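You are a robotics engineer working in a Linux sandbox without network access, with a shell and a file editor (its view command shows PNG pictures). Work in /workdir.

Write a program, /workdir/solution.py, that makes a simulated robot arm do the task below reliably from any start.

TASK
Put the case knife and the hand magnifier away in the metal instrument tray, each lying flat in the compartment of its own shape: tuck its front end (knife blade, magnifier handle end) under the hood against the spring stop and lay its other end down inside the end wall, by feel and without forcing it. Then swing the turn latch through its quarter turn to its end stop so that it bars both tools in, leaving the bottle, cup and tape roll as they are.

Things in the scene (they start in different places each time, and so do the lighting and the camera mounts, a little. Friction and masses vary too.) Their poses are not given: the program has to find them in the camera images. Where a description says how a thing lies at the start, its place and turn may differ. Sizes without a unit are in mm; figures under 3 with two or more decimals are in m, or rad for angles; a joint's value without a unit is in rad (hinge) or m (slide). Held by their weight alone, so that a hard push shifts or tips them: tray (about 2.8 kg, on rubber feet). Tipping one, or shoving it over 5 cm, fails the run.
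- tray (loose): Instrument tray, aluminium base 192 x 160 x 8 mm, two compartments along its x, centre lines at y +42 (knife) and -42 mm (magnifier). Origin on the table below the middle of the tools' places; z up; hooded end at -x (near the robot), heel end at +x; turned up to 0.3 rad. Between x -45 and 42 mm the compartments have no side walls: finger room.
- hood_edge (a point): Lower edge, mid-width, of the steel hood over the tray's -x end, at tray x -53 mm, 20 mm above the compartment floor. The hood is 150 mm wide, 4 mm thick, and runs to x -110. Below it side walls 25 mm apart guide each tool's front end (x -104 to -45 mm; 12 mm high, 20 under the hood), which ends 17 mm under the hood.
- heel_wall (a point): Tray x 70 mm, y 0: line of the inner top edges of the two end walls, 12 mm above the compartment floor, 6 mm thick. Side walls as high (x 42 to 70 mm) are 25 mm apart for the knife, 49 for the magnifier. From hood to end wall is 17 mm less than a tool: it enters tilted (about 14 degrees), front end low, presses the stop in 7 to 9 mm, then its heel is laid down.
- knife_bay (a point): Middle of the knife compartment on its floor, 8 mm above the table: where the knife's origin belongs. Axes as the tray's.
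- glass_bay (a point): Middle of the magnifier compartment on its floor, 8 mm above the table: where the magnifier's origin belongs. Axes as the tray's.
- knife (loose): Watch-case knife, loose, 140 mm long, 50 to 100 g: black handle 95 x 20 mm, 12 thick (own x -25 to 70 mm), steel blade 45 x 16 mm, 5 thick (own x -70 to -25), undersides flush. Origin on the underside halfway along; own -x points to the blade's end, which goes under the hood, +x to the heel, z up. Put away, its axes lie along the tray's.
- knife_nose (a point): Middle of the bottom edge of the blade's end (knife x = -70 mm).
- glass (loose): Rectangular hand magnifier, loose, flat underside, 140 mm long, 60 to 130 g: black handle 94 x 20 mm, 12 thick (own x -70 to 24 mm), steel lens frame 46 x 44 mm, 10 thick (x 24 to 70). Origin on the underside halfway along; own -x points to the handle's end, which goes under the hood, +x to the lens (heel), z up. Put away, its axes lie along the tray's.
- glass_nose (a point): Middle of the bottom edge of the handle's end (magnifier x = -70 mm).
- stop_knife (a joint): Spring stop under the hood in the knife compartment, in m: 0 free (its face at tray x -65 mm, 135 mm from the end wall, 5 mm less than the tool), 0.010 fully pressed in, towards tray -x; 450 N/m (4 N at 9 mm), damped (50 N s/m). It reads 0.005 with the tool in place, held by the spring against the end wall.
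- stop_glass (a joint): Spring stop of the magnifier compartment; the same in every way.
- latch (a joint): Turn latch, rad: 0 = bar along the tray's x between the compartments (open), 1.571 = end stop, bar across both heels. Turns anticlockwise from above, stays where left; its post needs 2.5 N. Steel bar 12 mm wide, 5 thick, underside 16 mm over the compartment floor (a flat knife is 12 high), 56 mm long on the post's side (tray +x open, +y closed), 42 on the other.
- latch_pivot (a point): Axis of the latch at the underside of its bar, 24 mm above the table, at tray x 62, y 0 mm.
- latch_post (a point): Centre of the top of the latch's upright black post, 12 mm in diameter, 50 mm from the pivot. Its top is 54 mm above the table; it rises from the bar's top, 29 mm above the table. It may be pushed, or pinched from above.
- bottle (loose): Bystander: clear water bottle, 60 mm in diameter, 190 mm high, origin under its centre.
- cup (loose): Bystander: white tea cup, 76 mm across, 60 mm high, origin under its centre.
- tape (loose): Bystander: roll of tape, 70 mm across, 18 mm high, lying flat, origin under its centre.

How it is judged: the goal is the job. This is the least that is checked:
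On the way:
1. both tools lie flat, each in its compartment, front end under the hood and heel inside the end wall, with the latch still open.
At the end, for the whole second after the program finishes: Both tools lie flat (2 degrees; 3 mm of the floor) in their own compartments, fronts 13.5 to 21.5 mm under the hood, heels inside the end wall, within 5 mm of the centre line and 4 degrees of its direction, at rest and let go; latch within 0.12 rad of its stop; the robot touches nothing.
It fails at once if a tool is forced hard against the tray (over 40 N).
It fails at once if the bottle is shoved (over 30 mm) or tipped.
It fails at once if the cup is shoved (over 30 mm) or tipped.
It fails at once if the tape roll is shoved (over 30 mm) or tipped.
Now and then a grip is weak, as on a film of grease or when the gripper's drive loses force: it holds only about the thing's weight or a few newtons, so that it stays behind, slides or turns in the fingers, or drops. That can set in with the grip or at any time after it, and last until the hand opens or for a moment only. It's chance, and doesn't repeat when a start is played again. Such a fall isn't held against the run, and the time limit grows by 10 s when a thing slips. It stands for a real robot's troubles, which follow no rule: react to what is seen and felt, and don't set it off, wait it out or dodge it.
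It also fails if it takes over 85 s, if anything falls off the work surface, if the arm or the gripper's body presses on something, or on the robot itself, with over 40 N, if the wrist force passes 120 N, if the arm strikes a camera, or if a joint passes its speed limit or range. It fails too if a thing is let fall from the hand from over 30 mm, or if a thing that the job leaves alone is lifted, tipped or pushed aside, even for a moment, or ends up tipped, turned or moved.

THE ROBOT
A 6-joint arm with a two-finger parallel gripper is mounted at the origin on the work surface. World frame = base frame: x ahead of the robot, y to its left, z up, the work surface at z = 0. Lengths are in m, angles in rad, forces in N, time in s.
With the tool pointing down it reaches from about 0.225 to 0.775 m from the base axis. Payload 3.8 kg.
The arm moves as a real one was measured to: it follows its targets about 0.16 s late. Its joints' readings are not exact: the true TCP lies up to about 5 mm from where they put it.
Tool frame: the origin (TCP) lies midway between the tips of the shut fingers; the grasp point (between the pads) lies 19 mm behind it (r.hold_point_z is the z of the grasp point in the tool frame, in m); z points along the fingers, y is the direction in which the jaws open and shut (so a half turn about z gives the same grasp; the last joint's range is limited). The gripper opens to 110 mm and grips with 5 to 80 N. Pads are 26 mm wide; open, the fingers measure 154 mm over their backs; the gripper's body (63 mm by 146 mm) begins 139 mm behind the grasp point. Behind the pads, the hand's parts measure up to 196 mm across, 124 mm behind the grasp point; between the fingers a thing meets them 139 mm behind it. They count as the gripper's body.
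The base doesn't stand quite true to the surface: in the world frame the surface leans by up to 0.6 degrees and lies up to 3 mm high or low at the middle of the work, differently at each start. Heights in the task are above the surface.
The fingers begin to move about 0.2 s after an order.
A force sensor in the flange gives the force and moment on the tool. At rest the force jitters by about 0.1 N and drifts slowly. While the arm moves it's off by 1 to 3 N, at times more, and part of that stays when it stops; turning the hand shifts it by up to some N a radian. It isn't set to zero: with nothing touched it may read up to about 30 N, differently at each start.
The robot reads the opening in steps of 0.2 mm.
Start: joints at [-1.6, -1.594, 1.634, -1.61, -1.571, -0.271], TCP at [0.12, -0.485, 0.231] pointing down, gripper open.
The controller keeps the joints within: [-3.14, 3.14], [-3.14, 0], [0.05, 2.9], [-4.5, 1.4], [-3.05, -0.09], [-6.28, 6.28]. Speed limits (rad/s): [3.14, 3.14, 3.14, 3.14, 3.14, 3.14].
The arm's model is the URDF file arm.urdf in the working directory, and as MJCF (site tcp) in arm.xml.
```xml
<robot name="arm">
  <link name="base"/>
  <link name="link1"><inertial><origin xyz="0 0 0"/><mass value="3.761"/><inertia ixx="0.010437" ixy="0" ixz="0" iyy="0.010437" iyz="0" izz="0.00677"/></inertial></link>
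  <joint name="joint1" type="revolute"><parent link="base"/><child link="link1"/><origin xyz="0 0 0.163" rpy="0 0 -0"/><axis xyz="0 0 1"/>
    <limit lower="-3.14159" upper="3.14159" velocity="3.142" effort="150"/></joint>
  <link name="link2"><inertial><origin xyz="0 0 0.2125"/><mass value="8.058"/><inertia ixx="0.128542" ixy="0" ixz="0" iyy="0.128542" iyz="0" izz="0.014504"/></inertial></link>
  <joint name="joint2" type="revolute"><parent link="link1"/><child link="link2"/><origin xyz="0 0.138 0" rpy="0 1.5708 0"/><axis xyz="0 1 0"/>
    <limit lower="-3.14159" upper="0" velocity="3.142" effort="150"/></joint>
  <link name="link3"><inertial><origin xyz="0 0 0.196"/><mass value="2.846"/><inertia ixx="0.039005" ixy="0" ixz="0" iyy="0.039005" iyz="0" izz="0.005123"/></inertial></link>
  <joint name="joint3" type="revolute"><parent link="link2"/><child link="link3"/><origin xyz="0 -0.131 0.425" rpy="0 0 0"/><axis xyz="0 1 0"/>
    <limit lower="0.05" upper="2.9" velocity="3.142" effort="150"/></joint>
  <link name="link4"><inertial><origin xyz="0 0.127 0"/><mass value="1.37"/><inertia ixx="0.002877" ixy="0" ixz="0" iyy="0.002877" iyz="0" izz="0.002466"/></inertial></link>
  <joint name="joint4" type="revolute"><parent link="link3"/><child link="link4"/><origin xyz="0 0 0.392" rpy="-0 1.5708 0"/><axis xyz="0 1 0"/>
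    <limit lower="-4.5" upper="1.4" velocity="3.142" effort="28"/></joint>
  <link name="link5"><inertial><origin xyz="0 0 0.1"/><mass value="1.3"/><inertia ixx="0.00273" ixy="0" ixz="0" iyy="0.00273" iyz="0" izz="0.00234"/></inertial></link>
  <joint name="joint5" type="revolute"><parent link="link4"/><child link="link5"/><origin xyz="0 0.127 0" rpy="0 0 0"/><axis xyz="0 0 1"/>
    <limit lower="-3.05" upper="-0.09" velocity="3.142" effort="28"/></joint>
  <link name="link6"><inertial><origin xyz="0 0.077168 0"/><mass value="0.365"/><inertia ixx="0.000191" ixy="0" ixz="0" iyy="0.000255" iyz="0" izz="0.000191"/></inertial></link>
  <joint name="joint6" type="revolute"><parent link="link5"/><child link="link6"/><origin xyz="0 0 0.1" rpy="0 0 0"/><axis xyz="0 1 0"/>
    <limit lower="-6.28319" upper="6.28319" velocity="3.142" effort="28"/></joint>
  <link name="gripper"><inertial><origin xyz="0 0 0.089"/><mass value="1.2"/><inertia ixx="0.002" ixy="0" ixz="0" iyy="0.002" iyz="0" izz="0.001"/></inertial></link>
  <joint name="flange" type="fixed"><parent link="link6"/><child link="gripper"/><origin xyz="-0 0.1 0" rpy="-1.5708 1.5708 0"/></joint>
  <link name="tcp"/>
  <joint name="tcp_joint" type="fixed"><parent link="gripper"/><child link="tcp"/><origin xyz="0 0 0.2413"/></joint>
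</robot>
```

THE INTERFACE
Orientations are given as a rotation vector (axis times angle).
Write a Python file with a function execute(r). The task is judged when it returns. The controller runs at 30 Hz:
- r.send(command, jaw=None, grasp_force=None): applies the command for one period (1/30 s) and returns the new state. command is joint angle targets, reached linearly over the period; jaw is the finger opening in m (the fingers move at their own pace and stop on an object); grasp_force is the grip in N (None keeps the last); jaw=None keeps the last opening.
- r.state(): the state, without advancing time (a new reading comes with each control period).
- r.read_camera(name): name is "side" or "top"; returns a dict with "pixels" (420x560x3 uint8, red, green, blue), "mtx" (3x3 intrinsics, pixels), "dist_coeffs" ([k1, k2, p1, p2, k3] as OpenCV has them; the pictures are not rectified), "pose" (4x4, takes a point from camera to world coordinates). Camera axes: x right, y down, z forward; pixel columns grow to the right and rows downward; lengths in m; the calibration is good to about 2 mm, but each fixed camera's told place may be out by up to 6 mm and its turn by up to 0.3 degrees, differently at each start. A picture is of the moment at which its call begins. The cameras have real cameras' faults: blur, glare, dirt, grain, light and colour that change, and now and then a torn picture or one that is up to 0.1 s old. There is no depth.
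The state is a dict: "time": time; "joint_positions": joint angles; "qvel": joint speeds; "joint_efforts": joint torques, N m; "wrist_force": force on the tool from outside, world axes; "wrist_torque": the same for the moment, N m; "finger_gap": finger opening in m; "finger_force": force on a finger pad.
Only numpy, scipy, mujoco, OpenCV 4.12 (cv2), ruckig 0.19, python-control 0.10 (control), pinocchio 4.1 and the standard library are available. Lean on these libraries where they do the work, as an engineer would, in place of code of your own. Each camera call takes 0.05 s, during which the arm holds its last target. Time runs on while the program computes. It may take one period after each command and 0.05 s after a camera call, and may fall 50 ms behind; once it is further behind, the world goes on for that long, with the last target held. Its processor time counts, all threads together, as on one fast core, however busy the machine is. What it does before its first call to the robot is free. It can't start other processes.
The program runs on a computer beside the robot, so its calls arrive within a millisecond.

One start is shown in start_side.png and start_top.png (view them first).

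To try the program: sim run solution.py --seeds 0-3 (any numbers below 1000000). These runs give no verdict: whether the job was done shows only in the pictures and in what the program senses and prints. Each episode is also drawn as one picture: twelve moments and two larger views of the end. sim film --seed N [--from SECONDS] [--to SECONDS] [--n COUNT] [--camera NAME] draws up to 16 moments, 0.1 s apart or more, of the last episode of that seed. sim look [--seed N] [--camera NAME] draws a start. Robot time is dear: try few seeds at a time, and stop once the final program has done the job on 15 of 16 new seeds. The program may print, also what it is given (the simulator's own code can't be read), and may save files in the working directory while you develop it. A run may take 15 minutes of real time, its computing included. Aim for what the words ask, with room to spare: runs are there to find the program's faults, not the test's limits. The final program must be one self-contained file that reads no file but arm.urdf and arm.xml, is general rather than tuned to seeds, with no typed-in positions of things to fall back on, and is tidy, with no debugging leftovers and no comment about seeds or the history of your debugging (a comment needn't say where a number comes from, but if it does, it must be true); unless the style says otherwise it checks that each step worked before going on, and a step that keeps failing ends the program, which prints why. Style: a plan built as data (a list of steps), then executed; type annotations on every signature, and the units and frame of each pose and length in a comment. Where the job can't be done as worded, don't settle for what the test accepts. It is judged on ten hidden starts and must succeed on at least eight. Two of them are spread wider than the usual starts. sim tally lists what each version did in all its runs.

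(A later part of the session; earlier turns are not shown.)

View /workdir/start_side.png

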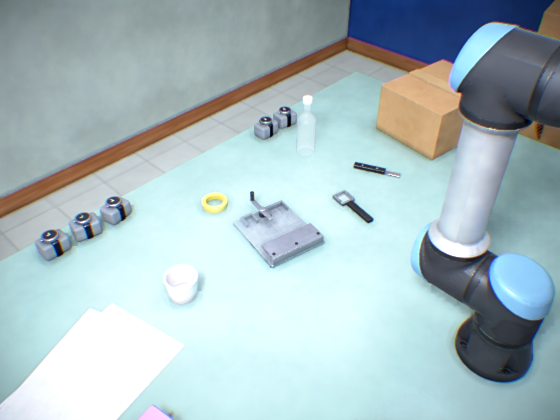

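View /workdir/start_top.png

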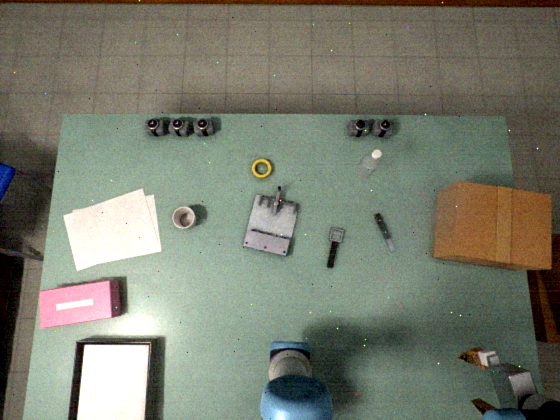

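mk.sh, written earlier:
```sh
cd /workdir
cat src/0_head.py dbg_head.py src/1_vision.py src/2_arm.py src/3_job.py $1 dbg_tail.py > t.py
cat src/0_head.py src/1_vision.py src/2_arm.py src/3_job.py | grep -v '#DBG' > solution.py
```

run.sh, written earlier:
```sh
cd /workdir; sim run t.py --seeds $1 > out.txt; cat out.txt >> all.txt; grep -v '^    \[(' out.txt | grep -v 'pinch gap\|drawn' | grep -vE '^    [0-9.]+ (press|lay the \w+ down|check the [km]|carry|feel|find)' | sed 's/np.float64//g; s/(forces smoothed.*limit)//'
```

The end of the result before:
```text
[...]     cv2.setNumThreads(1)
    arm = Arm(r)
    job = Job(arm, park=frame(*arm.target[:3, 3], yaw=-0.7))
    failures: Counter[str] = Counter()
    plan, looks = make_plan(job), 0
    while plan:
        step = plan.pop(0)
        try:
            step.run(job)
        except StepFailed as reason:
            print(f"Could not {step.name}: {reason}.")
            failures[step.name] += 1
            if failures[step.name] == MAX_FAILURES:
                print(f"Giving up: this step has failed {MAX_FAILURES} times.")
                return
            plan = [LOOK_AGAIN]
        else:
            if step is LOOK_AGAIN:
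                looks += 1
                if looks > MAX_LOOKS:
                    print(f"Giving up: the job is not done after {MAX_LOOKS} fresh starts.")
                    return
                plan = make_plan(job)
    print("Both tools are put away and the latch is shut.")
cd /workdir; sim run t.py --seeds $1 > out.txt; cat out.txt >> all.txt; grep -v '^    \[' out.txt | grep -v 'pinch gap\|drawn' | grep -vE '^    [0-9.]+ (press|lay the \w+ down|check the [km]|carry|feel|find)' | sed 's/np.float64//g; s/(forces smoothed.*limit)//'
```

```bash
cd /workdir && sim run solution.py --seeds 1001; ls pics | tail -5
```

```text
seed 1001: ran (50.12 s, 0.23 s of it while the program computed)
  peaks (forces smoothed over 0.04 s; joint_speed as a share of its limit): {'wrist_N': 12.58, 'joint_speed': 0.74}
  printed:
    Both tools are put away and the latch is shut.
seed 1001 drawn, picture: /workdir/pics/film_92_1001.png
1 run
film_92_1001.png
look_1.png
part_0_0.png
part_1_3.png
part_2_9.png
```

View /workdir/pics/film_92_1001.png

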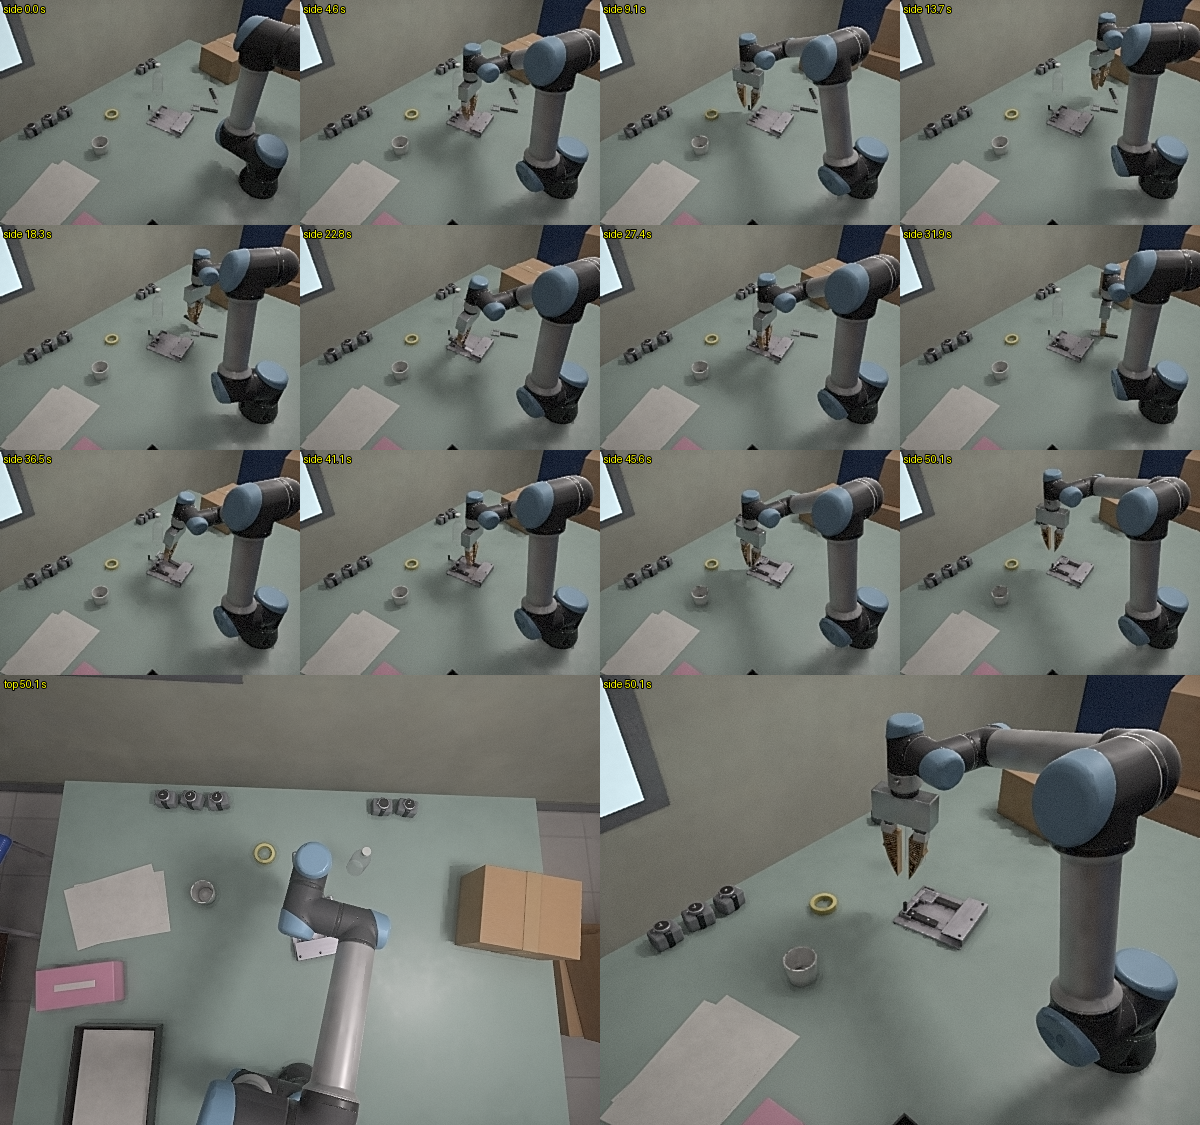

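```bash
cd /workdir && cat m.py inj.py; cat mk.sh
```

```text
MODES={2150:('none','',0),1152:('drop','knife',-70),20414:('drop','knife',10),69434:('turn','knife',.35)}

_ex0=execute
def execute(r):
    global slide_in, grip, PRESS_DEPTH
    k=int(abs(r.read_camera('top')['pose'][0][3])*1e7)%100000
    mode,tool,arg=MODES[k]; done=[False]; print('INJECT',mode,tool,arg); LIMIT[0]=84
    s0,g0,t0=slide_in,grip,Arm.tick; J=[None]
    def slide(job,f):
        global PRESS_DEPTH
        if mode=='short' and job.held.name==tool and not done[0]:
            done[0]=True; x,y,z=job.nose(job.arm.target); job.arm.move(job.tilted(f-arg*MM,y,z,ENTRY_TILT),pace=FEEL); job.arm.tare(); return 'pressed'
        return s0(job,f)
    def g(job,t,hold):
        J[0]=job
        if mode=='turn' and t.name==tool and not done[0]:
            done[0]=True; a=job.arm; p=a.target; a.move(frame(z=.013*abs(np.sin(arg)))@p@frame(pitch=-arg),pace=NEAR); a.wait(.2); g0(job,t,hold); a.move(frame(z=.035)@p,pace=NEAR); a.move(frame(z=.01)@p@frame(z=.012),pace=NEAR); return
        g0(job,t,hold)
    def tick(self,pose=None):
        job=J[0]
        if mode=='drop' and job and job.held and job.held.name==tool and not done[0] and TAG[0].startswith('carry') and between(job.tray,self.target)[1,3]>arg*MM:
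            done[0]=True; self.jaw=.026
        t0(self,pose)
    slide_in,grip,Arm.tick=slide,g,tick
    _ex0(r)
cd /workdir
cat src/0_head.py dbg_head.py src/1_vision.py src/2_arm.py src/3_job.py $1 dbg_tail.py > t.py
cat src/0_head.py src/1_vision.py src/2_arm.py src/3_job.py | grep -v '#DBG' > solution.py
```

```bash
cd /workdir && cat m.py inj.py > mi.py; sh mk.sh mi.py; sh run.sh 7; sh mk.sh; md5sum solution.py
```

```text
seed 7: ran (61.63 s, 2.27 s of it while the program computed)
  peaks : {'wrist_N': 9.86, 'joint_speed': 0.76}
  printed:
    INJECT drop knife 10
      tray [ 0.461  0.207 -0.163] [ 0.74 -0.19] [array([ 0.581, -0.403, -0.004,  0.164]), array([ 0.582, -0.156, -0.002,  0.043])]
      dz dy 0.004745552647180682 0.0019071030016707402
      dx 0.0029734644213127437
    12.3 pick up the knife
      table -0.0033658797933269727
    Could not carry the knife to its compartment: the tool slipped out of the fingers.
    21.0 look again
      tray moved [ 0.04 -0.09  0.  ] [0.82 0.91 0.89]
      seated? knife [19.065 -3.292  0.465]
      seated? magnifier [-8.786  2.824  1.024]
      survey 0.0617252917760004 [('knife', array([ 0.022,  0.04 ,  0.015, -0.086, -0.148, -0.   ])), ('magnifier', array([ 0.178, -0.338, -0.002,  0.207, -0.008, -0.   ]))]
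    25.8 grip the knife anew
    30.2 raise the knife's heel
      slide False True 10.0 [4.5 0.2 0.5] [-76.5   3.6   1.5]
      lay True 0.11114073472223741 [-74.70108619   3.19954017  -0.50208276]
      tray moved [-0.12  0.25  0.01] [1.01 0.95 0.9 ]
      seated? knife [0.3   1.825 0.375]
    39.0 pick up the magnifier
      table -0.0019997457606585447
      slide False True 8.1 [ 4.3 -0.3 -0.1] [-73.    0.    1.5]
      lay True 0.09546638900629431 [-7.29735138e+01 -1.98108648e-02 -5.40663068e-01]
      tray moved [ 0.03 -0.03  0.04] [1.01 0.96 0.9 ]
      seated? magnifier [0.112 0.265 0.349]
    54.0 shut the latch
      latch True 1.6190975521026598
    59.3 check the tray
      tray moved [ 0.06 -0.03  0.01] [1.02 0.96 0.91]
      latch seen 1.55693207369073
      seated? knife [0.079 1.817 0.333]
      seated? magnifier [-0.359  0.402  0.318]
    Both tools are put away and the latch is shut.
    id 20414 end 60.3
1 run
e3cbf6ec34c8df8fe8a46e251b249e80  solution.py
```

```bash
cd /workdir && sim run solution.py --seeds 2000-2003 | sed 's/(forces smoothed.*limit)//'
```

```text
seed 2000: ran (52.08 s, 0.79 s of it while the program computed)
  peaks : {'wrist_N': 11.62, 'joint_speed': 0.75}
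  printed:
    Both tools are put away and the latch is shut.
seed 2001: ran (48.8 s, 0.85 s of it while the program computed)
  peaks : {'wrist_N': 11.49, 'joint_speed': 0.74}
  printed:
    Both tools are put away and the latch is shut.
seed 2002: ran (59.01 s, 2.02 s of it while the program computed)
  peaks : {'wrist_N': 10.79, 'joint_speed': 0.75}
  printed:
    Could not carry the knife to its compartment: the tool slipped out of the fingers.
    Both tools are put away and the latch is shut.
seed 2003: ran (51.42 s, 0.83 s of it while the program computed)
  peaks : {'wrist_N': 10.17, 'joint_speed': 0.75}
  printed:
    Both tools are put away and the latch is shut.
seed 2000 drawn, picture: /workdir/pics/film_97_2000.png
seed 2001 drawn, picture: /workdir/pics/film_97_2001.png
seed 2002 drawn, picture: /workdir/pics/film_97_2002.png
seed 2003 drawn, picture: /workdir/pics/film_97_2003.png
4 run
```

```bash
cd /workdir && cat > ends.py <<'E'
import sys,glob,cv2,numpy as np
rows=[]
for s in sys.argv[1:]:
    f=sorted(glob.glob(f'pics/film_*_{s}.png'),key=lambda p:int(p.split('_')[1]))[-1]
    im=cv2.imread(f); a=cv2.resize(im[:225,:300],(600,450),interpolation=cv2.INTER_CUBIC); b=im[675:,600:]
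    c=cv2.resize(b[130:330,200:467],(600,450),interpolation=cv2.INTER_CUBIC)
    r=np.hstack([a,b,c]); cv2.putText(r,s,(10,440),0,1,(0,255,255),2); rows.append(r)
cv2.imwrite('ends.png',np.vstack(rows))
E
python3 ends.py 2000 2001 2002 2003
```

View /workdir/ends.png

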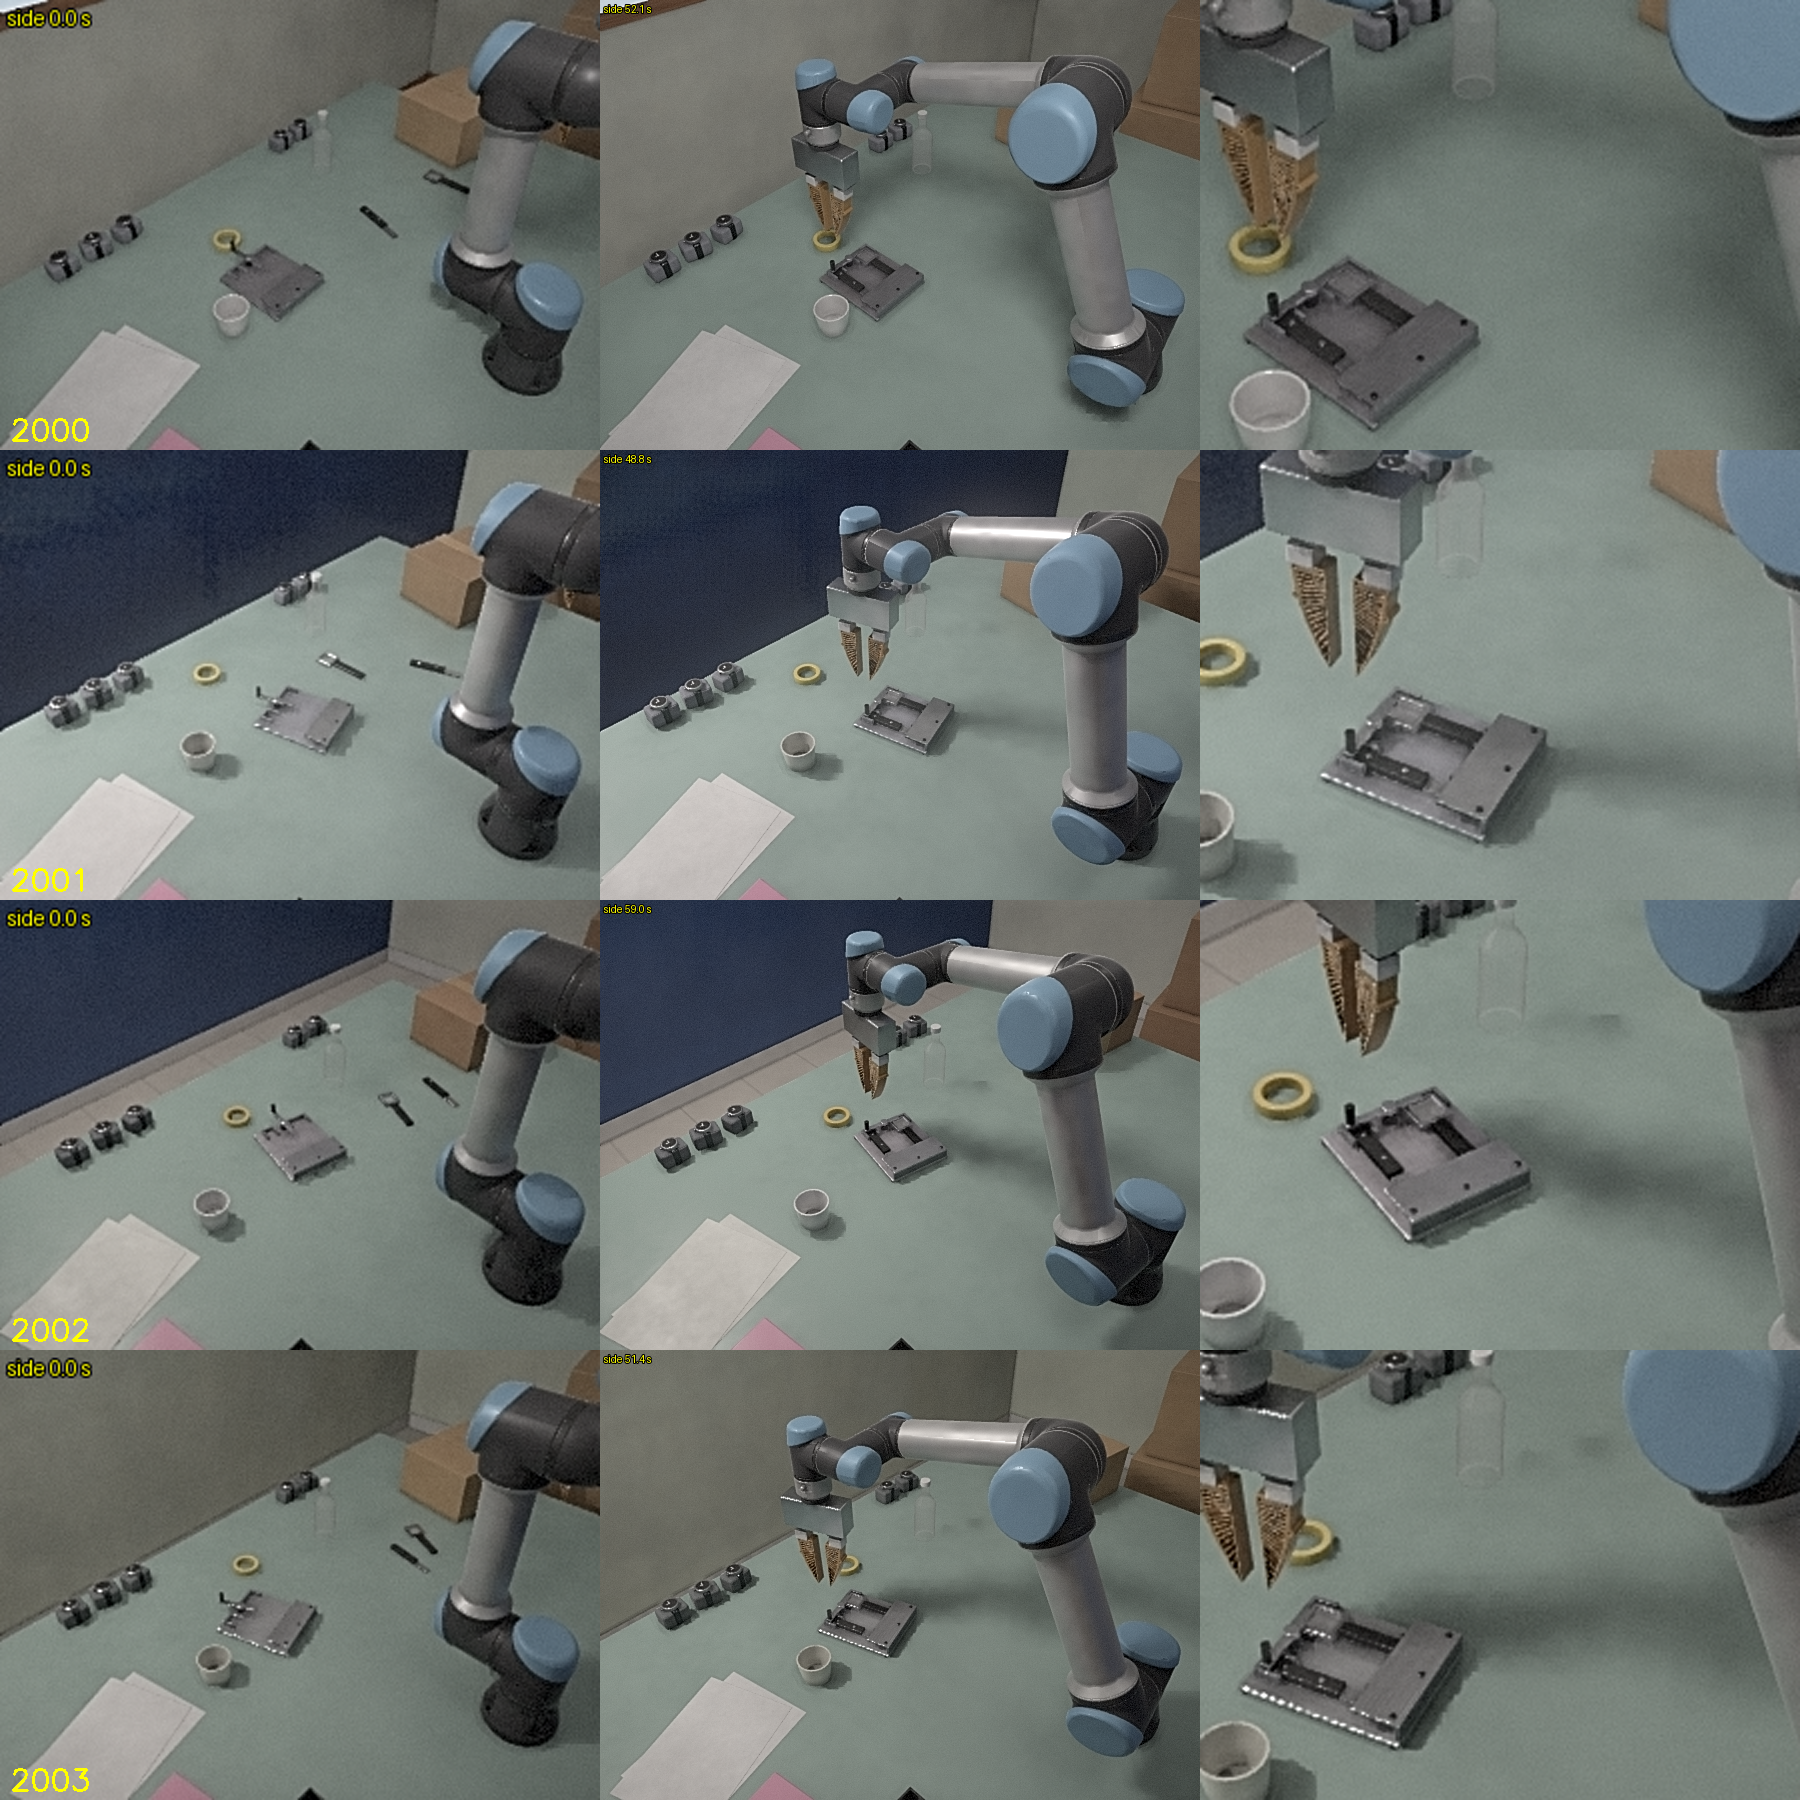

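```bash
cd /workdir && sim run solution.py --seeds 2004-2007 | sed 's/(forces smoothed.*limit)//' | grep -v drawn; python3 ends.py 2004 2005 2006 2007
```

View /workdir/ends.png

```text
seed 2004: ran (51.11 s, 0.79 s of it while the program computed)
  peaks : {'wrist_N': 12.04, 'joint_speed': 0.75}
  printed:
    Both tools are put away and the latch is shut.
seed 2005: ran (50.56 s, 0.84 s of it while the program computed)
  peaks : {'wrist_N': 9.96, 'joint_speed': 0.74}
  printed:
    Both tools are put away and the latch is shut.
seed 2006: ran (50.43 s, 0.85 s of it while the program computed)
  peaks : {'wrist_N': 9.57, 'joint_speed': 0.75}
  printed:
    Both tools are put away and the latch is shut.
seed 2007: ran (53.61 s, 0.79 s of it while the program computed)
  peaks : {'wrist_N': 11.49, 'joint_speed': 0.75}
  printed:
    Both tools are put away and the latch is shut.
4 run
```

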